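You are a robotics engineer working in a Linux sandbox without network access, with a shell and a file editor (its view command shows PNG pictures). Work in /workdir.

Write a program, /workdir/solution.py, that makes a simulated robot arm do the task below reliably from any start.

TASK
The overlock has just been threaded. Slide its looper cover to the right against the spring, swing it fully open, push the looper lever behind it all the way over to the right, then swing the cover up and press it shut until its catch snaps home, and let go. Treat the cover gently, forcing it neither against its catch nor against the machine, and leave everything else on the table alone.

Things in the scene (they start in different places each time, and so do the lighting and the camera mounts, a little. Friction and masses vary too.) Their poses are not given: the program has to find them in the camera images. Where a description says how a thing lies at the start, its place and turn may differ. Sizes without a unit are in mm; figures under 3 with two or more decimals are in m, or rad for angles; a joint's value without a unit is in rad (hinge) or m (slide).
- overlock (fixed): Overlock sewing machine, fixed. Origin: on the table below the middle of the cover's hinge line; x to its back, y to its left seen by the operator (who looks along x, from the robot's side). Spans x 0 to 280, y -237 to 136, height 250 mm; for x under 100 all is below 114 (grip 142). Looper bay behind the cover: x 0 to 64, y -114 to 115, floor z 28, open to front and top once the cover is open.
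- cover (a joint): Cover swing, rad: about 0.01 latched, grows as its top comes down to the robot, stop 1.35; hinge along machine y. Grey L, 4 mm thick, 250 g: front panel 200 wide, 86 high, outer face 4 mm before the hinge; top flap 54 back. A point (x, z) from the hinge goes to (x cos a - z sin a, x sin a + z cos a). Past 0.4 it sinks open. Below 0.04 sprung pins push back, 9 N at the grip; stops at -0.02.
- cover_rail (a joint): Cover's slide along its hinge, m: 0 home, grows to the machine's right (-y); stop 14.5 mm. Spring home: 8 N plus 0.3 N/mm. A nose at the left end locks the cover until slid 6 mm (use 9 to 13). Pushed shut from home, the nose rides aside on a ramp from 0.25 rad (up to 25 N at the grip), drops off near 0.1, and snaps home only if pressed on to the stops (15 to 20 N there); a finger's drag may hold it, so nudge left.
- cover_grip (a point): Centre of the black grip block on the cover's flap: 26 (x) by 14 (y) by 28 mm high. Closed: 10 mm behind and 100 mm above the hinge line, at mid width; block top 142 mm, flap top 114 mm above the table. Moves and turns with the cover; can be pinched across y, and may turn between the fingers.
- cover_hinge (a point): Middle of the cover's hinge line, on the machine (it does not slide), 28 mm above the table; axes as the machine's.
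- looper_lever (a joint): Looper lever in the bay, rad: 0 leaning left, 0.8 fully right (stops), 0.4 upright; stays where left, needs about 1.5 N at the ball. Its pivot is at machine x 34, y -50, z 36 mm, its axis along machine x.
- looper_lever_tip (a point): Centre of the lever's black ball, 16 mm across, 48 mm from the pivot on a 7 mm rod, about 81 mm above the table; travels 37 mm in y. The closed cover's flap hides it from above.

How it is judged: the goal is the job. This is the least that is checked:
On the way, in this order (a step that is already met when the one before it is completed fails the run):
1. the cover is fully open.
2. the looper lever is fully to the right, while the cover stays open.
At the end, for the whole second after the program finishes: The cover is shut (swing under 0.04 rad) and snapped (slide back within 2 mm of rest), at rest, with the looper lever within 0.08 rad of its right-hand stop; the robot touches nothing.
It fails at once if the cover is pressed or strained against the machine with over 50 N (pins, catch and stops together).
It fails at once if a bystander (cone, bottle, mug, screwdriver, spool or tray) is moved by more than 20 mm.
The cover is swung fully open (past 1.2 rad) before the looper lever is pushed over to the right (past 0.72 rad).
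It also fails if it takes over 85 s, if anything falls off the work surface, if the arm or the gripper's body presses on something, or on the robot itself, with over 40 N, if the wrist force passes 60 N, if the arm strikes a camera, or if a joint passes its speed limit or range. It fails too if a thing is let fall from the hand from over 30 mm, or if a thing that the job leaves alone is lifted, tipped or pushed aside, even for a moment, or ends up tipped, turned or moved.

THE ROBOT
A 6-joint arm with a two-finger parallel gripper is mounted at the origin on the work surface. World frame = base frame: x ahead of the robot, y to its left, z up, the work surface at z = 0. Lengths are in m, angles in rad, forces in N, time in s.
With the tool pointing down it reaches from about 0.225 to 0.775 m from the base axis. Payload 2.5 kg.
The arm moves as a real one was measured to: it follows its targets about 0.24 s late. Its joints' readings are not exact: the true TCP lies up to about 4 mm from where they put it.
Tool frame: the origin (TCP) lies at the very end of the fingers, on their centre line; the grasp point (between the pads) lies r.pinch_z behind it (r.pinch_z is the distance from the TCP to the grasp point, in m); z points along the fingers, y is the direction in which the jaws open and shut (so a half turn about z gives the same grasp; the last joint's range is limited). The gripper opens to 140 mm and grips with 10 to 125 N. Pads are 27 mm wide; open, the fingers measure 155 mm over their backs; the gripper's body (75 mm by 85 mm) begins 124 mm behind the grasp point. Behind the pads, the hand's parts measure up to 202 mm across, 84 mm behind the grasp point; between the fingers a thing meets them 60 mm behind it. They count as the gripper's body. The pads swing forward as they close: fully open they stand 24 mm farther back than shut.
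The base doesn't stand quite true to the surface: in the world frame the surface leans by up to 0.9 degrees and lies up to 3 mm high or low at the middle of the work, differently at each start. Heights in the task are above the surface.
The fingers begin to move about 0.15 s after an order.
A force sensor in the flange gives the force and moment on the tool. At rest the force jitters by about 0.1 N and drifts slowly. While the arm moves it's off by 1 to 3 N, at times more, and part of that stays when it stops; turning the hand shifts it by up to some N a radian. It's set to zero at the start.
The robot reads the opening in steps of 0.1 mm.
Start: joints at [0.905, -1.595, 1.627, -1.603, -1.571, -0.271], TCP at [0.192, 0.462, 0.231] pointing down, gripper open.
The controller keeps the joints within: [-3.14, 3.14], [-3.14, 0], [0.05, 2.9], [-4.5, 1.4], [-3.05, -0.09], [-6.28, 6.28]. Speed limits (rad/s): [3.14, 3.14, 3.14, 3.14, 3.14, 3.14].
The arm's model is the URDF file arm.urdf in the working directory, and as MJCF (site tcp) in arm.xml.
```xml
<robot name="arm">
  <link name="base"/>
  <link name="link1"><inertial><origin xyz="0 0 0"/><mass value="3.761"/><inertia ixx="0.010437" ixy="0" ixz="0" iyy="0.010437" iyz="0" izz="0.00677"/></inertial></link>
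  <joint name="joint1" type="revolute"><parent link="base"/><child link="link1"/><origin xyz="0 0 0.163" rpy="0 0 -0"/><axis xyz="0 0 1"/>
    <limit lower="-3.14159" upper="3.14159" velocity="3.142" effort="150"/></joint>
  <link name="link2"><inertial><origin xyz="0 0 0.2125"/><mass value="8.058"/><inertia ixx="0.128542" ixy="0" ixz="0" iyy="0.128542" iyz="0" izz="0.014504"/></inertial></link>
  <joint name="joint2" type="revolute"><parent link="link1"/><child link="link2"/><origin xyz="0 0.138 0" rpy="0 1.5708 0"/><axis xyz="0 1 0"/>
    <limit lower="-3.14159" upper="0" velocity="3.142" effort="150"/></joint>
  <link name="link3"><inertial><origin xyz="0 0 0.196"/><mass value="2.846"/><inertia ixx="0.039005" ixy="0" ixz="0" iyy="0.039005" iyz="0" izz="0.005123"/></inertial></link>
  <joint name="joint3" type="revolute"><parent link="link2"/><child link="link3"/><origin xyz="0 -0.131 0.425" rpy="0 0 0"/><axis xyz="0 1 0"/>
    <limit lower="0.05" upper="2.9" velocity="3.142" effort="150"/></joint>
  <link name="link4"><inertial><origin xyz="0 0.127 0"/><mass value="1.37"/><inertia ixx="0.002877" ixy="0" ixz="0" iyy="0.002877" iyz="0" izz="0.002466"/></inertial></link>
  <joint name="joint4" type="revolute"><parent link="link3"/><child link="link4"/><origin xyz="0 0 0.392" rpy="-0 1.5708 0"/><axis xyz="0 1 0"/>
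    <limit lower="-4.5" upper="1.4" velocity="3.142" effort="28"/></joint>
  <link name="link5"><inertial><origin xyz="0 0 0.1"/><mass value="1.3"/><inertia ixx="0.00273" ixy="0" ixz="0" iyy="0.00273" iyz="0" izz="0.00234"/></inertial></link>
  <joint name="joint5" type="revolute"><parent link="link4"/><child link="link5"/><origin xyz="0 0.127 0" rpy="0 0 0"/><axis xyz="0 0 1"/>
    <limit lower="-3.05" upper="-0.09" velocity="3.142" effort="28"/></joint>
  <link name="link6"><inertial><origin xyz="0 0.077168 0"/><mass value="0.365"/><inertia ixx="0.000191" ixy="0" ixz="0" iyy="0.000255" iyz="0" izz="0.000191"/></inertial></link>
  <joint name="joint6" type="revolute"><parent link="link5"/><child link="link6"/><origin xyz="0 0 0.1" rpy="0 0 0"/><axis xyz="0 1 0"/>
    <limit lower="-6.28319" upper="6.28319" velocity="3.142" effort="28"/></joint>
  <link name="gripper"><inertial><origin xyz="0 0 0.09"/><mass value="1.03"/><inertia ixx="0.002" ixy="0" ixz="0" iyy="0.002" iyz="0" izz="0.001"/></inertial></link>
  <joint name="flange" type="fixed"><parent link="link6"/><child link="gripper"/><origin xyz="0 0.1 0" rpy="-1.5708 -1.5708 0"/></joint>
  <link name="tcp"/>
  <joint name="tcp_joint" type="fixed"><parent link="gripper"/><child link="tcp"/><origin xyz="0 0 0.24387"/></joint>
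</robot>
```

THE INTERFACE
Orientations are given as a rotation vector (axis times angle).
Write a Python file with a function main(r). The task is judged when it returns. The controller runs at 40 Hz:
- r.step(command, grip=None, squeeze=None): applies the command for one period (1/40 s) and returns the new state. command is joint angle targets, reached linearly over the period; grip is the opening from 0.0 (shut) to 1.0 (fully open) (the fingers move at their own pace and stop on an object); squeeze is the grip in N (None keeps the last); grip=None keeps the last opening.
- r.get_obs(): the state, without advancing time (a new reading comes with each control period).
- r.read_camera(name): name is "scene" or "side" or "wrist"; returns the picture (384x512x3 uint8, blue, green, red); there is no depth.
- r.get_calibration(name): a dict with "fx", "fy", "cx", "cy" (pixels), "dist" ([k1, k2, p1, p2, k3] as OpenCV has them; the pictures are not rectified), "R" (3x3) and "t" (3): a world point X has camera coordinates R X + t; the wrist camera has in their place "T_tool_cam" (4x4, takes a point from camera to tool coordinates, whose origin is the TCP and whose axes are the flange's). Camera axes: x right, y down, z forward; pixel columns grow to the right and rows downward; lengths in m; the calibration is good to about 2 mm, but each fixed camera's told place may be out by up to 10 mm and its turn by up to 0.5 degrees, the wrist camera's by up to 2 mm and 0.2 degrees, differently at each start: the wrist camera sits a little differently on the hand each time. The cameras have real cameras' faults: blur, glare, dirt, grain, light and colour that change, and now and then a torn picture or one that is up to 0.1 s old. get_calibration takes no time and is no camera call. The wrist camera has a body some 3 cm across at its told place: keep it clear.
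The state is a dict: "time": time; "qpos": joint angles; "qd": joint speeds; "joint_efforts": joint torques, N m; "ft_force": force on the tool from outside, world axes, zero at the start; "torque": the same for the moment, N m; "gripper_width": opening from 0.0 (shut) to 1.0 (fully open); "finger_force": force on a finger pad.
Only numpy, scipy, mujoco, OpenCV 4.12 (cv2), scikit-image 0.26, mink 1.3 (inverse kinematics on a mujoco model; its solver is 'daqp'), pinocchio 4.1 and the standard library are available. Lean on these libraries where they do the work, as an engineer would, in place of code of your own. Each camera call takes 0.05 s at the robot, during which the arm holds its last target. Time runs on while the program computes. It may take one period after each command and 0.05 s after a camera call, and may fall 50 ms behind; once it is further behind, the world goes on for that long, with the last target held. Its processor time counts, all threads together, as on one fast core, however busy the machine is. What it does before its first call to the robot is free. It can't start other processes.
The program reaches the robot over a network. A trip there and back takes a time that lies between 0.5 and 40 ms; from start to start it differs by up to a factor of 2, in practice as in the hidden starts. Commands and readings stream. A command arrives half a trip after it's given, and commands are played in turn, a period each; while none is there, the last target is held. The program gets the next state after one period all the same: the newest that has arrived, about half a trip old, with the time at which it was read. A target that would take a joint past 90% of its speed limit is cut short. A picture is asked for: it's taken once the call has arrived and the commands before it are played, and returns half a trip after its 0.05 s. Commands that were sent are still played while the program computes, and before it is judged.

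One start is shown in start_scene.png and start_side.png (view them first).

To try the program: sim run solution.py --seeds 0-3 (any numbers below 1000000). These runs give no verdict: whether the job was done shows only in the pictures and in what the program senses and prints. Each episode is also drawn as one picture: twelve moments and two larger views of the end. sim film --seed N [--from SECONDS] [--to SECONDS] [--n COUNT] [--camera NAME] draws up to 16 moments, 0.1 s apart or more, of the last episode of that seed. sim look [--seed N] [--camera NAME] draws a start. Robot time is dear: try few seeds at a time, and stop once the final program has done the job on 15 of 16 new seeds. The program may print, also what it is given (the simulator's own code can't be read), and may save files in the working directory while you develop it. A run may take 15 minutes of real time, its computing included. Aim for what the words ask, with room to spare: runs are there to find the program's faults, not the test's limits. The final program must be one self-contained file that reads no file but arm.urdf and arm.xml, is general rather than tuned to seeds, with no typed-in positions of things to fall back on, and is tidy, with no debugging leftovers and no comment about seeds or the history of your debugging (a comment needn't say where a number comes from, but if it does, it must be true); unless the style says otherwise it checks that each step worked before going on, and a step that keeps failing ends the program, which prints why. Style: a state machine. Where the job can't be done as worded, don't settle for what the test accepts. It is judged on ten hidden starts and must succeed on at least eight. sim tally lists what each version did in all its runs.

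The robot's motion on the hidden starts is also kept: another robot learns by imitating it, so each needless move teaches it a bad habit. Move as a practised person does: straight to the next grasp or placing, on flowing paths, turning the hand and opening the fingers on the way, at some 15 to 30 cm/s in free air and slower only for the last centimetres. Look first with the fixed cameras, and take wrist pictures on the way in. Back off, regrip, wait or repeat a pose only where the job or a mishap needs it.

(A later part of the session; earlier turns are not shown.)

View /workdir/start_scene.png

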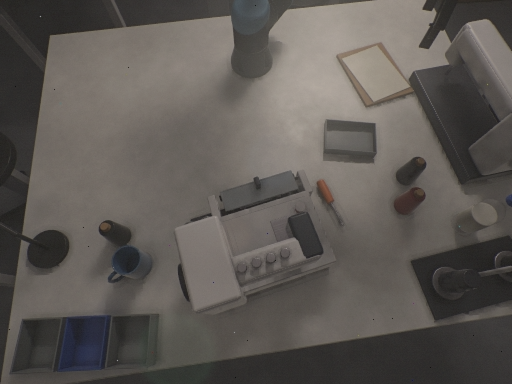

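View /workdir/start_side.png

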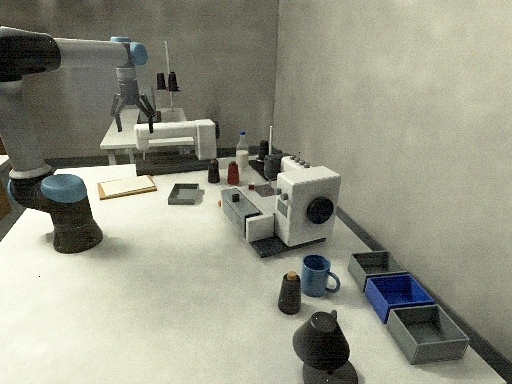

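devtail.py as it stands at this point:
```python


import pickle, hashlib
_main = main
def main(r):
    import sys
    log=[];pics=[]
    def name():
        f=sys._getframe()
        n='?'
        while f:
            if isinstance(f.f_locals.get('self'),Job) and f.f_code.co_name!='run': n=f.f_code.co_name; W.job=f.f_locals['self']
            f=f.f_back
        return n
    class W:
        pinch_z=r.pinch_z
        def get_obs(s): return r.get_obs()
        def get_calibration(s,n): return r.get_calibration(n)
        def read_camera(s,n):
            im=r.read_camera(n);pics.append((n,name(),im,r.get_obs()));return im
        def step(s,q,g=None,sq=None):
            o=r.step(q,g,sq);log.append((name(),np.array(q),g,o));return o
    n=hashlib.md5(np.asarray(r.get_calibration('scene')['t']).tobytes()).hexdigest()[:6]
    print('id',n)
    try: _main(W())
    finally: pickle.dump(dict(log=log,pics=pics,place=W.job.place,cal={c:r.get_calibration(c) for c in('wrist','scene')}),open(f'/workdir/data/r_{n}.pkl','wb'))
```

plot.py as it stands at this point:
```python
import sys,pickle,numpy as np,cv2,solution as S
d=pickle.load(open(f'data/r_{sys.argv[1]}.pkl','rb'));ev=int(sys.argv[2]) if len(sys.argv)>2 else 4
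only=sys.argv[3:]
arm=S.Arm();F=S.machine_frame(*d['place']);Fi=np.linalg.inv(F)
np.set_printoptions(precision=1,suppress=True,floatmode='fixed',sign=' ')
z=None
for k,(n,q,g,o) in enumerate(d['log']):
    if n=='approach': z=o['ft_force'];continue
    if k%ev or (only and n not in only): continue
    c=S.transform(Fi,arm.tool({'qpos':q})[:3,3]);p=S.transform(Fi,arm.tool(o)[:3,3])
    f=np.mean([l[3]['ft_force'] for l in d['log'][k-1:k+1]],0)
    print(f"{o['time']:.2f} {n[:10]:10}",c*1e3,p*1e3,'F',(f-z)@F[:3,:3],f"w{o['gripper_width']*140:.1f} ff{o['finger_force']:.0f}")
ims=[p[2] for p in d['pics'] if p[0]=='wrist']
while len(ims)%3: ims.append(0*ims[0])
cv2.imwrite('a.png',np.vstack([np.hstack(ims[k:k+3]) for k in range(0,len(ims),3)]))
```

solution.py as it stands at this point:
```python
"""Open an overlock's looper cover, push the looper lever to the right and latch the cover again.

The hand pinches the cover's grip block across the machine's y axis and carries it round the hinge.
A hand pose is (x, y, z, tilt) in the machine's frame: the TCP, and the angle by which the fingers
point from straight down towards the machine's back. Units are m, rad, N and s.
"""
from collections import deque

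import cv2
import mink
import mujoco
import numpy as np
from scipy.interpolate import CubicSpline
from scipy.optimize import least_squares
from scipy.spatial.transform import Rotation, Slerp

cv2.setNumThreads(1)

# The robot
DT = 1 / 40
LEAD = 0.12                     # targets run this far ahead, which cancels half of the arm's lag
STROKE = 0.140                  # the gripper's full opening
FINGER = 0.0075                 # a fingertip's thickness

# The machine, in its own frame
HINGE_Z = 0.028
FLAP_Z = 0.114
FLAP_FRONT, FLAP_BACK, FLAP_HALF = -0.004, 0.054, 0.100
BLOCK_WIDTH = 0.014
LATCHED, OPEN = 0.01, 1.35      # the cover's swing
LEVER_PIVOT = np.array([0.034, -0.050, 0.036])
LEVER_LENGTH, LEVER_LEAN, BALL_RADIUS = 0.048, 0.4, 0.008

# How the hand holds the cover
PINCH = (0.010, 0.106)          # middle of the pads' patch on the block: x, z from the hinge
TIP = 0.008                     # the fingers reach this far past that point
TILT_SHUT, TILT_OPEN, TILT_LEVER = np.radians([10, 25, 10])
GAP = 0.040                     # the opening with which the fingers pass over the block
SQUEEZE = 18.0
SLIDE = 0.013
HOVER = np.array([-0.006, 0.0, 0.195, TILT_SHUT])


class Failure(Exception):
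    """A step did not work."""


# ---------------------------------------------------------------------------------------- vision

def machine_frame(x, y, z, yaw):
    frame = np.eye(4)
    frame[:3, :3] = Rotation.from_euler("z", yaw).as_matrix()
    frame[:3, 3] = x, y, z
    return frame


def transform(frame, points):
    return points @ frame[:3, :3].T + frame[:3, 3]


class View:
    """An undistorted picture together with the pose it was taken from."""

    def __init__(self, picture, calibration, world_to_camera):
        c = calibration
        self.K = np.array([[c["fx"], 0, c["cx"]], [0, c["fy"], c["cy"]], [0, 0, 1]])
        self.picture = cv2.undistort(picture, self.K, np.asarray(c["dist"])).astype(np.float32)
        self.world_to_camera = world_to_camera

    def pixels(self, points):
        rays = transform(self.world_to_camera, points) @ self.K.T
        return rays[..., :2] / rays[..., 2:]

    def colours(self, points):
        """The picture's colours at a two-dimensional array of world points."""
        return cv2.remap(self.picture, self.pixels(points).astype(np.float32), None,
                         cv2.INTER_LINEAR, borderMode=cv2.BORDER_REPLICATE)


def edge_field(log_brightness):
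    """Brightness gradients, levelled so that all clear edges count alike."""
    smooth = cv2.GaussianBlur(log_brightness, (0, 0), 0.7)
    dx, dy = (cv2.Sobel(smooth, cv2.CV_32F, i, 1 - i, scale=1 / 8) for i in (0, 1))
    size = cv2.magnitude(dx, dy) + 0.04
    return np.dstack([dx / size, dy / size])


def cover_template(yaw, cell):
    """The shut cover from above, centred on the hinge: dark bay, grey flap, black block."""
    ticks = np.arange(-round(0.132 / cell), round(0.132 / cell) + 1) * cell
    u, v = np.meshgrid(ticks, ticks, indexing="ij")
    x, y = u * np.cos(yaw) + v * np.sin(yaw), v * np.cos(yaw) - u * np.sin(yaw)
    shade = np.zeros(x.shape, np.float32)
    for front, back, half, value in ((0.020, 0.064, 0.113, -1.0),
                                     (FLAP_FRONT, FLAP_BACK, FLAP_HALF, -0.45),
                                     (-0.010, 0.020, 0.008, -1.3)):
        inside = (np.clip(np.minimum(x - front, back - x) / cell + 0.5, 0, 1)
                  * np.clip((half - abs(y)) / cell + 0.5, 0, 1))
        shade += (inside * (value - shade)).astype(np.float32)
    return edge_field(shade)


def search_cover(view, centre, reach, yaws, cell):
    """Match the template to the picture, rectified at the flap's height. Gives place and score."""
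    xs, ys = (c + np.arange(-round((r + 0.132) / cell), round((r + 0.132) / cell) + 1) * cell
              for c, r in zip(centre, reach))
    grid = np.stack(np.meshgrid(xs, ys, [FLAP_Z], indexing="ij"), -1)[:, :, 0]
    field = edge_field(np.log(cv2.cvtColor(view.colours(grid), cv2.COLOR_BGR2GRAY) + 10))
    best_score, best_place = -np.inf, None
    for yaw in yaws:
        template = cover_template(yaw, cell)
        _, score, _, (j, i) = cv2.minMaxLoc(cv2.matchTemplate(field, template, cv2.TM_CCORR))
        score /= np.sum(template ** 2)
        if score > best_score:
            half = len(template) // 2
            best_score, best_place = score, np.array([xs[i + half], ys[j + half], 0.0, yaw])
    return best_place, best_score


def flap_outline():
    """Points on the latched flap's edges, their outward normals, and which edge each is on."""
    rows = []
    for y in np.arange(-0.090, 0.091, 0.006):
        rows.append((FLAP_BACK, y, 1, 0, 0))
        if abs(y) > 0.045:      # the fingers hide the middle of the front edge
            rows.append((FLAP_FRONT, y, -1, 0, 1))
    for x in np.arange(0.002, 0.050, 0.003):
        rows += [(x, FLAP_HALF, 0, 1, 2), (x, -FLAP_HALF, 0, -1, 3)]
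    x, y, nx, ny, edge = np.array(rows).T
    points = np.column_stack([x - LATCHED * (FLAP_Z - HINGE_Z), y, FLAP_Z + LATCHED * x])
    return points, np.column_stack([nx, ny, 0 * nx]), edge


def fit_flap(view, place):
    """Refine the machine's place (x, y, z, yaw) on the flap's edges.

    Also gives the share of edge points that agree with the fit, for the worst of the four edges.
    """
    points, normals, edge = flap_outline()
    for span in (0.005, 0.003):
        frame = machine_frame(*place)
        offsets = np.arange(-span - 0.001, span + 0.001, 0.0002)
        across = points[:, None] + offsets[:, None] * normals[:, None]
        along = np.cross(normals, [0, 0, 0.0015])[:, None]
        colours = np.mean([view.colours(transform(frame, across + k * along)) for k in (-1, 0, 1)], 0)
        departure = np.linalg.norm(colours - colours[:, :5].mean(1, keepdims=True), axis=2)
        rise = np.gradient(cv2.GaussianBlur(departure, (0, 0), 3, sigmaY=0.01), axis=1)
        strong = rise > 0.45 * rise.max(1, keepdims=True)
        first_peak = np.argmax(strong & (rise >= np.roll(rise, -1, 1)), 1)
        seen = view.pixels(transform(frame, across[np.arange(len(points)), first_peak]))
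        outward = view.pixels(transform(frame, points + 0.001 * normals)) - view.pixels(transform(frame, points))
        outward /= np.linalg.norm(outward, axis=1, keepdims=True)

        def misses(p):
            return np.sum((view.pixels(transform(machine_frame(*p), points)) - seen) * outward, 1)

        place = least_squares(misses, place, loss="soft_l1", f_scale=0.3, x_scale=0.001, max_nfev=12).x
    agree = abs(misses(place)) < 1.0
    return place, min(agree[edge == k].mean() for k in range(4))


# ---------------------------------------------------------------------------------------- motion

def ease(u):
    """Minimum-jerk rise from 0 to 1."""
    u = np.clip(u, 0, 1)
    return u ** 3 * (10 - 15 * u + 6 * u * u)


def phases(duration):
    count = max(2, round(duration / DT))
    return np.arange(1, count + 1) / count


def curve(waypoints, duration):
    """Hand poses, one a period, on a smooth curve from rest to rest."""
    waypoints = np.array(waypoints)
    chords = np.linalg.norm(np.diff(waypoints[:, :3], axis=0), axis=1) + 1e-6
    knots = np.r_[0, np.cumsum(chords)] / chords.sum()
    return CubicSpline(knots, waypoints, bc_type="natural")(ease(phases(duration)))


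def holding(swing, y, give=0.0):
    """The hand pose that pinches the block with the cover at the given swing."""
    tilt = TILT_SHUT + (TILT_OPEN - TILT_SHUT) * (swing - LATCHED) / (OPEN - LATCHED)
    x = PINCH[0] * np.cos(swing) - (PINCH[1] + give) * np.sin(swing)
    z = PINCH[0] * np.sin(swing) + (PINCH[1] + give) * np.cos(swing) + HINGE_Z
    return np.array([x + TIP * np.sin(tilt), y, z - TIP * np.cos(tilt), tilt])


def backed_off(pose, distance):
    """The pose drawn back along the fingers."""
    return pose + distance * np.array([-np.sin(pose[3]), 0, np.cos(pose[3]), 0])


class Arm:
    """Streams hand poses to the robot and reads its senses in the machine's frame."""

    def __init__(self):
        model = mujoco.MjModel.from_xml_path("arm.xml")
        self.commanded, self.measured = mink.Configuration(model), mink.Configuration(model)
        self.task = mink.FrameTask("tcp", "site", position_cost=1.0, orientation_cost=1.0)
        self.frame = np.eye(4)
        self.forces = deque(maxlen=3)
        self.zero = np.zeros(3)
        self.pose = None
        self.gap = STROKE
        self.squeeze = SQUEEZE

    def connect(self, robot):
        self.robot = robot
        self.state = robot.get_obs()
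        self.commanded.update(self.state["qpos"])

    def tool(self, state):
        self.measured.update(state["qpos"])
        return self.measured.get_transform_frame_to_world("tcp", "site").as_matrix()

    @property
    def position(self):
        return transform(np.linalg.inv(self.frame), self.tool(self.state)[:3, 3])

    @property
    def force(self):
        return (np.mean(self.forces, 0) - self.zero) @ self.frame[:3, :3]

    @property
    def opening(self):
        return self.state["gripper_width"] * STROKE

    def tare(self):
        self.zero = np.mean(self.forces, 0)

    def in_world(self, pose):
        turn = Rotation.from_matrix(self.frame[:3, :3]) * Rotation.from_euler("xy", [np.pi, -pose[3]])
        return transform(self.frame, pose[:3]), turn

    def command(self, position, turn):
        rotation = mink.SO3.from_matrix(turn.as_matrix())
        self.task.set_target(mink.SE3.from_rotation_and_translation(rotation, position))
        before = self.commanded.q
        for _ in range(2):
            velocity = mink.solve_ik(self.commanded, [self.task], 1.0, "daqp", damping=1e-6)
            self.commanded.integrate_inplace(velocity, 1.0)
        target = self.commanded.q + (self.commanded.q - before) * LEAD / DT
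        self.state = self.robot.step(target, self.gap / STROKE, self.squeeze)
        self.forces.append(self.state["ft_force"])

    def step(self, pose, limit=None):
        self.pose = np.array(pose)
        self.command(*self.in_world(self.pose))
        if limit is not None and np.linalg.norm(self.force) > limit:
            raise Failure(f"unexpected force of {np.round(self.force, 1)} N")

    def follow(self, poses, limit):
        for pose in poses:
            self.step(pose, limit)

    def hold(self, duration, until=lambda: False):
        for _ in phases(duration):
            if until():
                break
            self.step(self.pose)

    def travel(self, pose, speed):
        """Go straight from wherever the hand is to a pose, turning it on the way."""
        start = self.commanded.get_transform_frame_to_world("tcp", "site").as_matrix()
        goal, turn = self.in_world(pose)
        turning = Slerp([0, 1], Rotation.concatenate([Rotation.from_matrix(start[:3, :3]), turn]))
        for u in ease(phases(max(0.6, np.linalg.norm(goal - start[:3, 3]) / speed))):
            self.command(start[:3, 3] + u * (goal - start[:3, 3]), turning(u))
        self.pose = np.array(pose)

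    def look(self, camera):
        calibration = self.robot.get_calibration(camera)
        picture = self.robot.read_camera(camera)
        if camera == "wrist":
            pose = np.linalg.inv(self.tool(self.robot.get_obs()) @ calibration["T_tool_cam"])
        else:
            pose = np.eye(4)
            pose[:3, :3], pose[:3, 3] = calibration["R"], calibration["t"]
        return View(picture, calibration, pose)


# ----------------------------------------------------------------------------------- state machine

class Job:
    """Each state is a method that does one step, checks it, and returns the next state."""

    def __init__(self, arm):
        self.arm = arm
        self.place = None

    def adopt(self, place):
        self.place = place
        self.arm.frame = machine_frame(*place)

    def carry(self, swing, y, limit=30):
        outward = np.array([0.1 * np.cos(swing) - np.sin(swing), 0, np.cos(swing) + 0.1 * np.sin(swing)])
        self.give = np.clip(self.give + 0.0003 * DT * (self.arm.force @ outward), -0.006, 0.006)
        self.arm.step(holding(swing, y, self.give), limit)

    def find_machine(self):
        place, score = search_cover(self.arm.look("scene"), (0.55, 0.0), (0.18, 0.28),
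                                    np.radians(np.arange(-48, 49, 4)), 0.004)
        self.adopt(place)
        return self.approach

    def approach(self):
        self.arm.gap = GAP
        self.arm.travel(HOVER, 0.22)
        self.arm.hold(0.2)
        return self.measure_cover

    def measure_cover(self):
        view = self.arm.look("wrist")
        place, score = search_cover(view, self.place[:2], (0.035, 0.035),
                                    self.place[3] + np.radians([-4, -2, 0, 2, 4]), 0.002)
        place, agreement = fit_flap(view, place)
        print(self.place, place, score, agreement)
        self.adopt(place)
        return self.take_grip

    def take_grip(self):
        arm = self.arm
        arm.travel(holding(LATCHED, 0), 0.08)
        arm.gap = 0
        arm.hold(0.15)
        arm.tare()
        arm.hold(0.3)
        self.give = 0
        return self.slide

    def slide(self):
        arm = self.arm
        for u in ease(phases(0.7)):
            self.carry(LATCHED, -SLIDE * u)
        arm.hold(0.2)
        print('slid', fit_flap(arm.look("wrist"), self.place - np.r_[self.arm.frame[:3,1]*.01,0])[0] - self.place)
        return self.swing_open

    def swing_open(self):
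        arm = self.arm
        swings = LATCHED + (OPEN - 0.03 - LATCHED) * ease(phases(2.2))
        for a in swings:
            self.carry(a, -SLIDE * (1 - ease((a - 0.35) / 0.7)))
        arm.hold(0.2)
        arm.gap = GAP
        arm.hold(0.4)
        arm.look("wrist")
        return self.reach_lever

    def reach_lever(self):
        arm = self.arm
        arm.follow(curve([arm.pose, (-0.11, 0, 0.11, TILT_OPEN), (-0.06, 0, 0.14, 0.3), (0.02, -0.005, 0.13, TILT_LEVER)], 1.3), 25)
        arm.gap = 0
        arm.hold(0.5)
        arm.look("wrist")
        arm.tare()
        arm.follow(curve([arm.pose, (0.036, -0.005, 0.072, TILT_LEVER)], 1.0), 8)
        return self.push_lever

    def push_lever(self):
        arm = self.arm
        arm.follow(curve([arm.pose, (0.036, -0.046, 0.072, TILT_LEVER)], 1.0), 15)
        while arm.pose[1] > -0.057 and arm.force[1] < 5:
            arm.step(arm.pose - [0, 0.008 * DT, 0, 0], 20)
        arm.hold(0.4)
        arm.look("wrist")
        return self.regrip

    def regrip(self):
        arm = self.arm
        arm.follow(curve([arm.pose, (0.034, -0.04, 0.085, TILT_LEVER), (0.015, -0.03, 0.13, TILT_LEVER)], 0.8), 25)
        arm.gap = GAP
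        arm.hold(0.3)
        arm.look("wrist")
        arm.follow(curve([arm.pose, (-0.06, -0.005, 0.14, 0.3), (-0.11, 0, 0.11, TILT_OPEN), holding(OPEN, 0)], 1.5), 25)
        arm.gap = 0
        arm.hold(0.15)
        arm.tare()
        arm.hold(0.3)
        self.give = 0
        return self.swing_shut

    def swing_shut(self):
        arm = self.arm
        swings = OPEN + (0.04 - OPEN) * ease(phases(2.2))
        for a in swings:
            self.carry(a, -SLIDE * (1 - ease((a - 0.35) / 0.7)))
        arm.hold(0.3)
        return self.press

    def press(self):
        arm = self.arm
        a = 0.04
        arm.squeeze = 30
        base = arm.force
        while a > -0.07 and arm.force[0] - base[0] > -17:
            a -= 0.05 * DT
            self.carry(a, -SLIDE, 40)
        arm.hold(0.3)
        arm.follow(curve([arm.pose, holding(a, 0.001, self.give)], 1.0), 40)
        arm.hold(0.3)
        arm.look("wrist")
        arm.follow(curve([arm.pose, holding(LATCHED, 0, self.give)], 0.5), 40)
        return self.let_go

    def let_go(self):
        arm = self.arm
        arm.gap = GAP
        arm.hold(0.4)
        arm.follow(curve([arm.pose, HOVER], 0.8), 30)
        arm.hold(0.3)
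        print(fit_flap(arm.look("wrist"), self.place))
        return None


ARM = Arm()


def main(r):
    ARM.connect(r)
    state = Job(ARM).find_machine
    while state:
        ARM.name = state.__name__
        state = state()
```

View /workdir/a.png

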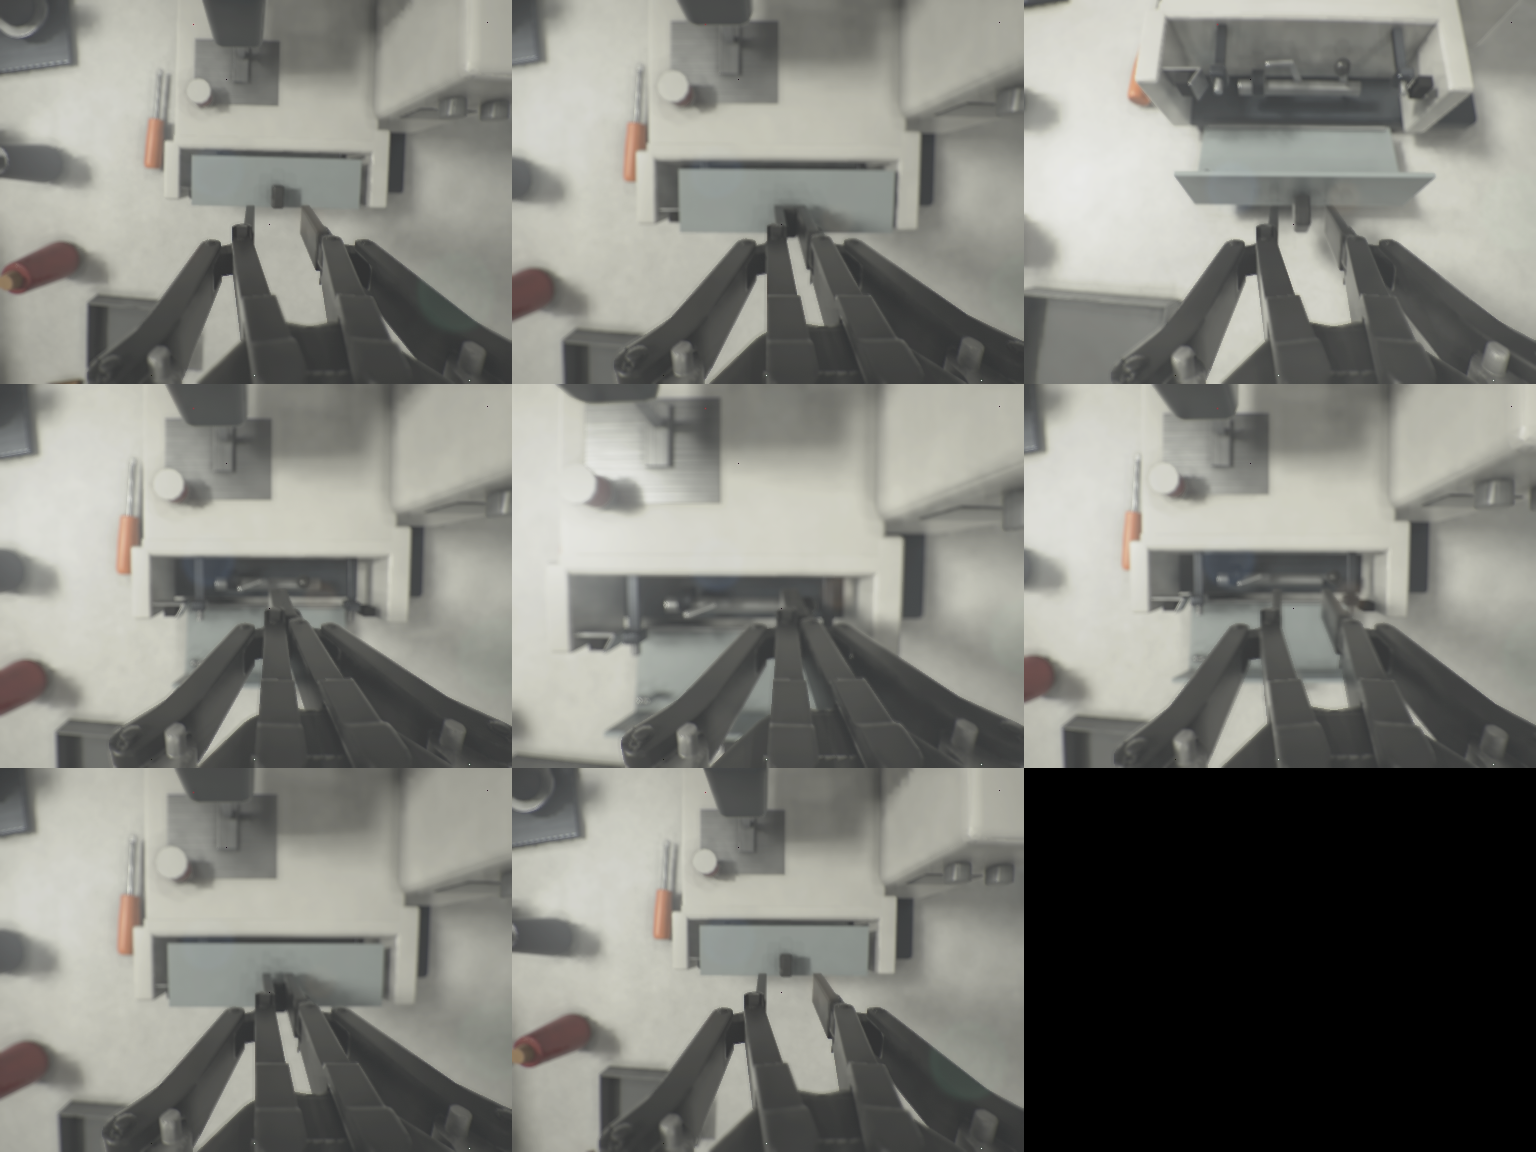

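```bash
cd /workdir; python3 - <<'E'
s=open('part1.py').read()
vision=s[s.index('# ---------------------------------------------------------------------------------------- vision'):s.index('# ---------------------------------------------------------------------------------------- motion')]
head='''"""Open an overlock's looper cover, push the looper lever to the right and latch the cover again.

The hand pinches the cover's grip block across the machine's y axis and carries it round the hinge.
A hand pose is (x, y, z, tilt) in the machine's frame: the TCP, and the angle by which the fingers
point from straight down towards the machine's back. Units are m, rad, N and s.
"""
from collections import Counter, deque

import cv2
import mink
import mujoco
import numpy as np
from scipy.optimize import least_squares
from scipy.signal import convolve, windows
from scipy.spatial.transform import Rotation, Slerp

cv2.setNumThreads(1)

# The robot
DT = 1 / 40
LEAD = 0.12                     # targets run this far ahead, which cancels half of the arm's lag
STROKE = 0.140                  # the gripper's full opening
FINGER = 0.0075                 # a fingertip's thickness
ARM_FLEX = FINGER_FLEX = 0.00016    # sideways give under load, m/N

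# The machine, in its own frame
HINGE_Z = 0.028
FLAP_Z = 0.114
FLAP_FRONT, FLAP_BACK, FLAP_HALF = -0.004, 0.054, 0.100
BLOCK_WIDTH = 0.014
LATCHED, OPEN = 0.01, 1.35      # the cover's swing
LEVER_X = 0.034
BALL_RADIUS = 0.008
BALL_LEFT, BALL_RIGHT = -0.050 + 0.048 * np.sin([0.4, -0.4])    # the ball's y at the two stops

# How the hand goes about it
PINCH = (0.010, 0.106)          # middle of the pads' patch on the block: x, z from the hinge
TIP = 0.008                     # the fingers reach this far past that point
TILT_SHUT, TILT_OPEN, TILT_LEVER = np.radians([10, 25, 10])
GAP = 0.040                     # the opening with which the fingers pass over the block
LIGHT_SQUEEZE = 18.0            # lets the block turn between the pads
FIRM_SQUEEZE = 30.0             # for pressing the cover shut
SLIDE = 0.011                   # how far the cover is held aside to clear its catch
PRESS_FORCE = 19.0              # more than the sprung pins give: the cover is on its stops
PRESS_RATE = 0.13               # the swing's speed, rad/s, as it comes up to the pins
HOVER = np.array([-0.006, 0.0, 0.195, TILT_SHUT])
OVER_BLOCK = np.array([-0.106, 0.0, 0.122, TILT_OPEN])     # the way over the open cover's flap
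OVER_FLAP = np.array([-0.045, -0.006, 0.124, np.radians(19)])
ATTEMPTS = 3


class Failure(Exception):
    """A step did not work."""


'''
rest='''# ---------------------------------------------------------------------------------------- motion

def ease(u):
    """Minimum-jerk rise from 0 to 1."""
    u = np.clip(u, 0, 1)
    return u ** 3 * (10 - 15 * u + 6 * u * u)


def phases(duration):
    """The share of a duration that has passed after each control period."""
    count = max(2, round(duration / DT))
    return np.arange(1, count + 1) / count


def route(start, legs, blend=0.4):
    """Points, one a period, along straight legs (goal, speed), smoothed over the blend time."""
    corners = np.array([start] + [goal for goal, _ in legs])
    lengths = np.linalg.norm(np.diff(corners[:, :3], axis=0), axis=1)
    times = np.r_[0, np.cumsum(np.maximum(lengths / [speed for _, speed in legs], DT))]
    window = windows.hann(round(blend / DT) + 1)[1:-1]
    ticks = np.arange(1 - len(window), np.ceil(times[-1] / DT) + len(window)) * DT
    points = np.column_stack([np.interp(ticks, times, column) for column in corners.T])
    return convolve(points, window[:, None] / window.sum(), "valid", "direct")[1:]


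def holding(swing, y=0.0, give=0.0):
    """The hand pose that pinches the block at the given swing, moved outwards by the give."""
    tilt = TILT_SHUT + (TILT_OPEN - TILT_SHUT) * (swing - LATCHED) / (OPEN - LATCHED)
    x = PINCH[0] * np.cos(swing) - (PINCH[1] + give) * np.sin(swing)
    z = PINCH[0] * np.sin(swing) + (PINCH[1] + give) * np.cos(swing) + HINGE_Z
    return np.array([x + TIP * np.sin(tilt), y, z - TIP * np.cos(tilt), tilt])


def beside_ball(ball_y):
    """The hand pose in which the shut fingers touch the left of the lever's ball."""
    return np.array([LEVER_X + 0.001, ball_y + BALL_RADIUS + FINGER, 0.073, TILT_LEVER])


def shifted(pose, x=0.0, y=0.0, z=0.0):
    return pose + [x, y, z, 0]


class Arm:
    """Streams hand poses to the robot and reads its senses in the machine's frame."""

    def __init__(self, robot, model):
        self.robot = robot
        self.commanded, self.measured = mink.Configuration(model), mink.Configuration(model)
        self.task = mink.FrameTask("tcp", "site", position_cost=1.0, orientation_cost=1.0)
        self.state = robot.get_obs()
        self.commanded.update(self.state["qpos"])
        self.forces = deque([self.state["ft_force"]], maxlen=3)
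        self.zero = np.zeros(3)
        self.frame = np.eye(4)
        self.pose = None
        self.gap, self.squeeze = STROKE, LIGHT_SQUEEZE

    def tool(self, state):
        self.measured.update(state["qpos"])
        return self.measured.get_transform_frame_to_world("tcp", "site").as_matrix()

    @property
    def position(self):
        return transform(np.linalg.inv(self.frame), self.tool(self.state)[:3, 3])

    @property
    def force(self):
        return (np.mean(self.forces, 0) - self.zero) @ self.frame[:3, :3]

    @property
    def opening(self):
        return self.state["gripper_width"] * STROKE

    @property
    def has_block(self):
        return abs(self.opening - BLOCK_WIDTH) < 0.004 and self.state["finger_force"] > 5

    def tare(self):
        self.zero = np.mean(self.forces, 0)

    def in_world(self, pose):
        turn = Rotation.from_matrix(self.frame[:3, :3]) * Rotation.from_euler("xy", [np.pi, -pose[3]])
        return transform(self.frame, pose[:3]), turn

    def command(self, position, turn, limit):
        rotation = mink.SO3.from_matrix(turn.as_matrix())
        self.task.set_target(mink.SE3.from_rotation_and_translation(rotation, position))
        before = self.commanded.q
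        for _ in range(2):
            velocity = mink.solve_ik(self.commanded, [self.task], 1.0, "daqp", damping=1e-6)
            self.commanded.integrate_inplace(velocity, 1.0)
        target = self.commanded.q + (self.commanded.q - before) * LEAD / DT
        self.state = self.robot.step(target, self.gap / STROKE, self.squeeze)
        self.forces.append(self.state["ft_force"])
        if np.linalg.norm(self.force) > limit:
            raise Failure(f"the hand met a force of {np.round(self.force, 1)} N")

    def step(self, pose, limit=np.inf):
        self.pose = np.array(pose)
        self.command(*self.in_world(self.pose), limit)

    def move(self, legs, limit=np.inf):
        for pose in route(self.pose, legs):
            self.step(pose, limit)

    def hold(self, duration, until=lambda: False):
        for _ in phases(duration):
            if until():
                break
            self.step(self.pose)

    def travel(self, pose, speed, limit):
        """Go straight from wherever the hand is to a pose, turning it on the way."""
        start = self.commanded.get_transform_frame_to_world("tcp", "site").as_matrix()
        goal, turn = self.in_world(pose)
        turning = Slerp([0, 1], Rotation.concatenate([Rotation.from_matrix(start[:3, :3]), turn]))
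        for point in route(np.r_[start[:3, 3], 0], [(np.r_[goal, 1], speed)], blend=0.7):
            self.command(point[:3], turning(np.clip(point[3], 0, 1)), limit)
        self.pose = np.array(pose)

    def adopt(self, place):
        """Take a new estimate of the machine's place; the hand stays where it is."""
        frame = machine_frame(*place)
        if self.pose is not None:
            self.pose[:3] = transform(np.linalg.inv(frame) @ self.frame, self.pose[:3])
        self.frame = frame

    def scene_view(self):
        calibration = self.robot.get_calibration("scene")
        picture = np.median([self.robot.read_camera("scene") for _ in range(3)], 0).astype(np.uint8)
        pose = np.eye(4)
        pose[:3, :3], pose[:3, 3] = calibration["R"], calibration["t"]
        return View(picture, calibration, pose)

    def wrist_view(self):
        calibration = self.robot.get_calibration("wrist")
        picture = self.robot.read_camera("wrist")
        camera = self.tool(self.robot.get_obs()) @ calibration["T_tool_cam"]
        return View(picture, calibration, np.linalg.inv(camera))


# --------------------------------------------------------------------------------- state machine

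class Job:
    """A state is a method that does one step, checks it, and returns the next state.

    A state that fails raises Failure and the job goes on in that state's recovery state.
    """

    def __init__(self, arm):
        self.arm = arm
        self.place = None       # the machine's x, y, z and yaw as the cameras give them
        self.swing = LATCHED    # where the hand is on its arc round the hinge
        self.give = 0.0         # how far it has yielded outwards from that arc
        self.aside = 0.0        # the hand's y that holds the cover clear of its catch
        self.press_force = PRESS_FORCE
        self.recovery = {
            self.find_machine: self.find_machine,
            self.measure_cover: self.measure_cover,
            self.take_grip: self.start_over,
            self.unlock: self.start_over,
            self.swing_open: self.resume_opening,
            self.push_lever: self.leave_bay,
            self.regrip: self.leave_block,
            self.swing_shut: self.resume_shutting,
            self.press: self.press_harder,
            self.latch: self.press_harder,
            self.confirm: self.retake_grip,
        }

    def run(self):
        state, failures = self.find_machine, Counter()
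        while state is not None:
            try:
                state = state()
            except Failure as why:
                failures[state] += 1
                print(f"{state.__name__} failed: {why}")
                if failures[state] == ATTEMPTS or state not in self.recovery:
                    print(f"Giving up at {state.__name__}: the job is not done.")
                    return
                state = self.recovery[state]
        print("Done: the lever is over to the right and the cover is shut and latched.")

    # Shared actions

    def sight_cover(self):
        """The machine's place, from two wrist pictures of the shut cover that agree."""
        view = self.arm.wrist_view()
        rough, score = search_cover(view, self.place[:2], (0.035, 0.035),
                                    self.place[3] + np.radians([-5, -2.5, 0, 2.5, 5]), 0.002)
        rough[2] = self.place[2]
        fits = []
        for _ in range(4):
            place, agreement = fit_flap(view, rough)
            if score > 0.3 and agreement > 0.35 and abs(place[2]) < 0.015:
                for other in fits:
                    if np.linalg.norm(place[:3] - other[:3]) < 0.0015:
                        return (place + other) / 2
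                fits.append(place)
            view = self.arm.wrist_view()
        raise Failure("the wrist camera does not show the shut cover clearly")

    def pinch(self, swing):
        arm = self.arm
        arm.gap, arm.squeeze = 0.0, LIGHT_SQUEEZE
        arm.hold(0.15)
        arm.tare()
        arm.hold(0.7, until=lambda: arm.has_block)
        arm.hold(0.1)
        if not arm.has_block:
            raise Failure(f"the fingers closed to {arm.opening * 1000:.1f} mm, not on the block")
        self.swing, self.give = swing, 0.0

    def release(self):
        arm = self.arm
        arm.gap = GAP
        arm.hold(0.8, until=lambda: arm.opening > BLOCK_WIDTH + 0.006)
        if arm.opening < BLOCK_WIDTH + 0.006:
            raise Failure("the fingers did not open")

    def carry(self, swing, y, limit=np.inf):
        """One period on the arc, yielding to any pull or push along the line to the hinge."""
        bearing = swing - np.arctan2(*PINCH)
        outward = self.arm.force @ [-np.sin(bearing), 0, np.cos(bearing)]
        self.give = np.clip(self.give + 0.0003 * DT * outward, -0.007, 0.007)
        self.swing = swing
        self.arm.step(holding(swing, y, self.give), limit)

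    def shift(self, swing, y, duration, limit=np.inf):
        """Carry the block smoothly to another swing and y."""
        start = np.array([self.swing, self.arm.pose[1]])
        for u in ease(phases(duration)):
            self.carry(*(start + u * ([swing, y] - start)), limit)

    def clear_of_catch(self, swing):
        """The hand's y on the arc: aside while the nose is near the catch, home further out."""
        return self.aside * (1 - ease((swing - 0.35) / 0.7))

    def cover_slide(self):
        """How far the pinched cover is to the right of home."""
        return -self.arm.position[1] - FINGER_FLEX * self.arm.force[1]

    # The job's states

    def find_machine(self):
        place, score = search_cover(self.arm.scene_view(), (0.55, 0.0), (0.18, 0.28),
                                    np.radians(np.arange(-48, 49, 4)), 0.004)
        if score < 0.45:
            raise Failure("the scene camera does not show the overlock's cover")
        self.place = place
        self.arm.adopt(place)
        return self.approach

    def approach(self):
        self.arm.gap = GAP
        self.arm.travel(HOVER, 0.28, limit=30)
        self.arm.hold(0.1)
        return self.measure_cover

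    def measure_cover(self):
        self.place = self.sight_cover()
        self.arm.adopt(self.place)
        return self.take_grip

    def take_grip(self):
        arm = self.arm
        arm.tare()
        arm.travel(holding(LATCHED), 0.15, limit=12)
        self.pinch(LATCHED)
        # The spring's preload keeps the cover home, so the side force shows the camera's error.
        error = arm.force[1] * (ARM_FLEX + FINGER_FLEX)
        if abs(error) > 0.005:
            raise Failure(f"the block is {error * 1000:.0f} mm off the fingers' middle")
        arm.adopt(self.place + np.r_[error * arm.frame[:3, 1], 0])
        return self.unlock

    def unlock(self):
        arm = self.arm
        self.aside = -SLIDE - 13.0 * (ARM_FLEX + FINGER_FLEX)   # the spring takes some 13 N
        self.shift(LATCHED, self.aside, 0.7, limit=30)
        arm.hold(0.15)
        if self.cover_slide() < 0.009:
            self.aside -= min(SLIDE - self.cover_slide(), 0.003)
            self.shift(LATCHED, self.aside, 0.3, limit=30)
            arm.hold(0.15)
        if not arm.has_block or self.cover_slide() < 0.008:
            raise Failure(f"the cover slid only {self.cover_slide() * 1000:.1f} mm")
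        return self.swing_open

    def swing_open(self):
        arm, start, end = self.arm, self.swing, OPEN - 0.02
        for swing in start + (end - start) * ease(phases(2.0 * np.sqrt(abs(end - start) / OPEN))):
            self.carry(swing, self.clear_of_catch(swing), limit=30)
            if swing < 0.15 and arm.force[0] > 13:
                raise Failure("the catch still holds the cover")
        if not arm.has_block:
            raise Failure("the block slipped from the fingers")
        self.release()
        return self.push_lever

    def push_lever(self):
        arm = self.arm
        start, stop = beside_ball(BALL_LEFT + 0.008), beside_ball(BALL_RIGHT)
        legs = [(OVER_BLOCK, 0.20), (OVER_FLAP, 0.22), (shifted(start, x=-0.012, z=0.012), 0.20),
                (start, 0.10), (shifted(stop, y=0.004), 0.07), (shifted(stop, y=-0.007), 0.01)]
        arm.tare()
        for pose in route(arm.pose, legs):
            arm.step(pose, limit=15)
            if pose[2] > 0.100:
                arm.gap = 0.0
            if pose[1] < stop[1] + 0.006 and arm.force[1] > 5.5:
                break
        else:
            raise Failure("the fingers did not feel the lever's stop")
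        short = arm.position[1] + FINGER_FLEX * arm.force[1] - stop[1]
        if short > 0.003:
            raise Failure(f"the lever stuck {short * 1000:.1f} mm short of its stop")
        return self.regrip

    def regrip(self):
        arm, grip = self.arm, holding(OPEN)
        legs = [(shifted(arm.pose, x=-0.004, y=0.006, z=0.003), 0.10), (OVER_FLAP, 0.22),
                (OVER_BLOCK, 0.22), (shifted(grip, x=-0.002, z=0.015), 0.20), (grip, 0.08)]
        for pose in route(arm.pose, legs):
            arm.step(pose, limit=20)
            if pose[2] > 0.100:
                arm.gap = GAP
        self.pinch(OPEN)
        return self.swing_shut

    def swing_shut(self):
        start, end = self.swing, 0.03
        for swing in start + (end - start) * ease(phases(2.0 * np.sqrt(abs(end - start) / OPEN))):
            if swing < 0.1 and self.swing - swing < PRESS_RATE * DT:
                break
            self.carry(swing, self.clear_of_catch(swing), limit=30)
        if not self.arm.has_block:
            raise Failure("the block slipped from the fingers")
        return self.press

    def press(self):
        """Go on through the sprung pins to the stops, slowing as the force rises."""
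        arm = self.arm
        arm.squeeze = FIRM_SQUEEZE
        while -arm.force[0] < self.press_force:
            if self.swing < -0.16 or not arm.has_block:
                raise Failure("the cover's stops were not felt")
            rate = PRESS_RATE * min(1.0, (self.press_force + 3 + arm.force[0]) / 17)
            self.carry(self.swing - rate * DT, self.aside, limit=38)
        return self.latch

    def latch(self):
        """Keep pressing and follow the spring to the left, until the nose is home in its catch."""
        arm = self.arm
        for u in ease(phases(0.7)):
            self.carry(self.swing, self.aside * (1 - u) + 0.0005 * u, limit=38)
            if arm.force[1] < -8:
                break
        arm.hold(0.15)
        if self.cover_slide() > 0.002:
            raise Failure(f"the cover stays {self.cover_slide() * 1000:.1f} mm from home")
        return self.let_go

    def let_go(self):
        self.release()
        self.arm.move([(HOVER, 0.18)], limit=30)
        self.arm.hold(0.15)
        return self.confirm

    def confirm(self):
        """The flap must lie where it lay when it was latched at the start."""
        forward, left, _ = (self.sight_cover() - self.place)[:3] @ self.arm.frame[:3, :3]
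        if abs(forward) > 0.0025 or abs(left) > 0.002:
            raise Failure(f"the flap is off by {forward * 1000:.1f} mm in x, {left * 1000:.1f} mm in y")
        return None

    # Recovery states

    def start_over(self):
        if self.arm.has_block:
            self.shift(LATCHED, 0.0, 0.7)
        self.release()
        self.arm.travel(HOVER, 0.15, limit=40)
        self.arm.hold(0.15)
        return self.measure_cover

    def resume_opening(self):
        if not self.arm.has_block:
            if self.swing < 0.6:
                raise Failure("the cover was lost before it could sink open")
            self.release()
            self.arm.move([(shifted(OVER_BLOCK, z=0.03), 0.15)])
            return self.push_lever
        if self.swing < 0.15:
            self.shift(LATCHED, self.aside, 0.3)
            self.aside -= 0.0015
        self.shift(self.swing, self.clear_of_catch(self.swing), 0.6)
        return self.swing_open

    def leave_bay(self):
        pose = self.arm.pose
        self.arm.move([(np.r_[pose[0], pose[1] + 0.005, OVER_FLAP[2], pose[3]], 0.10), (OVER_BLOCK, 0.15)])
        return self.push_lever

    def leave_block(self):
        self.release()
        pose = self.arm.pose
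        self.arm.move([(np.r_[pose[:2], OVER_FLAP[2], pose[3]], 0.10)])
        return self.regrip

    def resume_shutting(self):
        if not self.arm.has_block:
            return self.leave_block
        self.shift(self.swing + 0.03, self.clear_of_catch(self.swing + 0.03), 0.6)
        return self.swing_shut

    def press_harder(self):
        self.press_force += 4.0
        self.shift(self.swing + 0.03, self.aside, 0.6)
        return self.press

    def retake_grip(self):
        _, left, _ = (self.sight_cover() - self.place)[:3] @ self.arm.frame[:3, :3]
        self.arm.tare()
        self.arm.travel(holding(0.04, left), 0.15, limit=12)
        self.pinch(0.04)
        self.shift(0.04, self.aside, 0.6, limit=30)
        return self.press


def main(r):
    model = mujoco.MjModel.from_xml_path("arm.xml")
    Job(Arm(r, model)).run()
'''
open('solution.py','w').write(head+vision+rest)
s=open('devtail.py').read()
s=s.replace("o=r.step(q,g,sq);log.append((name(),np.array(q),g,o));return o","""n=name()
            if EXTRA and log and n!=log[-1][0] and n in('swing_open','swing_shut','push_lever','latch'): pics.append(('wrist','x_'+n,r.read_camera('wrist'),r.get_obs()))
            o=r.step(q,g,sq);j=W.job;log.append((n,np.array(q),g,o,j.arm.force,j.arm.frame,j.swing,j.give));return o""")
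open('devtail.py','w').write(s)
E
cat > plot.py <<'E'
import sys,pickle,numpy as np,cv2,solution as S,mujoco
class R:
    def get_obs(s): return {'qpos':np.array([0,-1.6,1.6,-1.6,-1.57,0]),'ft_force':np.zeros(3)}
arm=S.Arm(R(),mujoco.MjModel.from_xml_path('arm.xml'))
np.set_printoptions(precision=1,suppress=True,floatmode='fixed',sign=' ')
def load(n): return pickle.load(open(f'data/r_{n}.pkl','rb'))
def view(d,p): c=d['cal']['wrist'];return S.View(p[2],c,np.linalg.inv(arm.tool(p[3])@c['T_tool_cam']))
def trace(n,ev,only):
    d=load(n)
    for k,(n,q,g,o,f,F,sw,gv) in enumerate(d['log']):
        if k%ev or (only and n not in only): continue
        p=S.transform(np.linalg.inv(F),arm.tool(o)[:3,3])
        print(f"{o['time']:.2f} {n[:10]:10}",p*1e3,'F',f,f"a{sw:.3f} g{gv*1e3:.1f} w{o['gripper_width']*140:.1f} ff{o['finger_force']:.0f}")
def summary(n):
    d=load(n);L=d['log'];F=S.machine_frame(*d['place']);print('==',n,'place',d['place']*1e3,'T',round(L[-1][3]['time'],1),'pics',[sum(p[1]==s for p in d['pics']) for s in('measure_cover','confirm')],'q3max',round(max(l[3]['qpos'][2] for l in L),2))
    pos=lambda l:S.transform(np.linalg.inv(l[5]),arm.tool(l[3])[:3,3])*1e3
    by=lambda s:[l for l in L if l[0]==s]
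    print('  peak',' '.join(f"{s}:{max(np.linalg.norm(l[4]) for l in by(s)):.0f}" for s in dict.fromkeys(l[0] for l in L)))
    for s in('take_grip','unlock','swing_open','push_lever','press','latch'):
        if by(s): l=by(s)[-1];print('  end',s,pos(l),'F',l[4],f'a{l[6]:.3f} g{l[7]*1e3:.1f}',f"slide {-pos(l)[1]-.16*l[4][1]:.1f}")
    for p in d['pics']:
        if p[1] in('x_swing_open','x_latch','confirm'):
            g=d['place']-(p[1]!='confirm')*np.r_[F[:3,1]*.011,0];pl,a=S.fit_flap(view(d,p),g)
            print('  seen',p[1],(pl-d['place'])[:3]@F[:3,:3]*1e3,round(a,2))
if __name__=='__main__':
    if sys.argv[1]=='t': trace(sys.argv[2],int(sys.argv[3]),sys.argv[4:])
    else:
        for n in sys.argv[2:]: summary(n)
E
(cat solution.py devtail.py; echo EXTRA=True) > dev.py; sim run dev.py --seeds 0,8,11; python3 plot.py s 76b7b7 1730d9 472d2e
```

```text
seed 0: ran (21.07 s, 0.23 s of it while the program computed)
  peaks (forces smoothed over 0.04 s; joint_speed as a share of its limit): {'wrist_N': 39.32, 'joint_speed': 0.23}
  printed:
    id 76b7b7
    latch failed: the cover stays 3.8 mm from home
    latch failed: the cover stays 8.1 mm from home
    latch failed: the hand met a force of [-32.8  11.7  16.1] N
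    Giving up at latch: the job is not done.
seed 8: ran (19.39 s, 0.16 s of it while the program computed)
  peaks (forces smoothed over 0.04 s; joint_speed as a share of its limit): {'wrist_N': 29.76, 'joint_speed': 0.3}
  printed:
    id 1730d9
    Done: the lever is over to the right and the cover is shut and latched.
seed 11: ran (20.44 s, 0.19 s of it while the program computed)
  peaks (forces smoothed over 0.04 s; joint_speed as a share of its limit): {'wrist_N': 41.38, 'joint_speed': 0.24}
  printed:
    id 472d2e
    latch failed: the cover stays 2.7 mm from home
    latch failed: the hand met a force of [-30.7  10.9  19.7] N
    latch failed: the hand met a force of [-31.2  10.8  19. ] N
    Giving up at latch: the job is not done.
seed 0 drawn, picture: /workdir/pics/film_20_0.png
seed 8 drawn, picture: /workdir/pics/film_20_8.png
seed 11 drawn, picture: /workdir/pics/film_20_11.png
3 run
== 76b7b7 place [ 589.9   -7.1    4.0 -413.7] T 19.8 pics [2, 0] q3max 2.37
  peak approach:11 take_grip:4 unlock:16 swing_open:18 push_lever:7 regrip:13 swing_shut:13 press:33 latch:37 press_harder:35
  end take_grip [ 10.4  -0.4 126.3] F [-1.0 -2.8  1.7] a0.010 g0.0 slide 0.8
  end unlock [  9.6 -12.9 126.3] F [-5.1 14.8  0.8] a0.010 g0.1 slide 10.5
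  end swing_open [-99.4  -0.0  56.3] F [ 0.9 -0.4  2.0] a1.330 g2.3 slide 0.1
  end push_lever [ 34.8 -53.8  72.8] F [ 0.2  5.4 -3.9] a1.330 g2.3 slide 52.9
  end press [ 21.3 -12.7 124.1] F [-27.0  12.8  12.9] a-0.129 g0.6 slide 10.7
  end latch [ 21.8 -12.7 124.1] F [-31.7  12.0  15.7] a-0.129 g0.8 slide 10.8
  seen x_swing_open [ -0.4 -10.7  -1.4] 0.88
  seen x_latch [  3.9 -11.1  -2.6] 0.94
  seen x_latch [  4.5 -10.7  -2.4] 0.94
  seen x_latch [  4.8 -10.7  -2.4] 0.88
== 1730d9 place [ 497.7  149.4    1.5  531.9] T 17.9 pics [2, 2] q3max 2.55
  peak approach:4 take_grip:5 unlock:17 swing_open:16 push_lever:5 regrip:11 swing_shut:14 press:24 latch:30 let_go:24
  end take_grip [ 10.3  -0.4 126.3] F [-0.1 -2.5  0.5] a0.010 g0.0 slide 0.8
  end unlock [ 10.0 -13.2 126.4] F [-5.2 14.2  3.7] a0.010 g0.8 slide 10.9
  end swing_open [-99.4  -0.2  56.4] F [ 0.0 -1.5  0.2] a1.330 g2.3 slide 0.4
  end push_lever [ 34.9 -53.9  72.7] F [ 0.6  5.0 -0.7] a1.330 g2.3 slide 53.1
  end press [ 20.3 -13.4 124.4] F [-18.6  13.0   8.6] a-0.110 g1.3 slide 11.4
  end latch [ 20.3  -0.3 124.5] F [-23.1  -5.1   3.6] a-0.110 g1.5 slide 1.1
  seen x_swing_open [ -0.4 -11.1  -1.1] 1.0
  seen x_latch [  4.0 -11.3  -2.3] 0.94
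  seen confirm [-0.0  0.1  0.4] 0.94
  seen confirm [ 0.0 -0.0  0.4] 0.88
== 472d2e place [ 490.8  -41.0   -3.0 -541.5] T 19.1 pics [2, 0] q3max 2.57
  peak approach:4 take_grip:3 unlock:15 swing_open:15 push_lever:5 regrip:12 swing_shut:14 press:33 latch:37 press_harder:38
  end take_grip [  10.4    0.3  126.3] F [-0.2  2.6  0.9] a0.010 g0.0 slide -0.7
  end unlock [  9.8 -13.2 126.3] F [-4.8 14.2  1.1] a0.010 g0.2 slide 11.0
  end swing_open [-98.0  -0.1  55.9] F [-1.3 -1.7  0.2] a1.330 g0.8 slide 0.4
  end push_lever [ 34.9 -53.9  72.9] F [ 1.8  4.6 -1.9] a1.330 g0.8 slide 53.2
  end press [ 20.9 -13.2 125.9] F [-26.8  11.5  15.3] a-0.124 g2.6 slide 11.4
  end latch [ 21.4 -13.2 125.8] F [-28.8  11.2  17.3] a-0.124 g2.7 slide 11.4
  seen x_swing_open [ -0.3 -11.1  -1.0] 0.94
  seen x_latch [  4.1 -11.4  -2.1] 0.81
  seen x_latch [  4.6 -11.1  -2.1] 0.81
  seen x_latch [  4.9 -11.2  -2.4] 0.88
```

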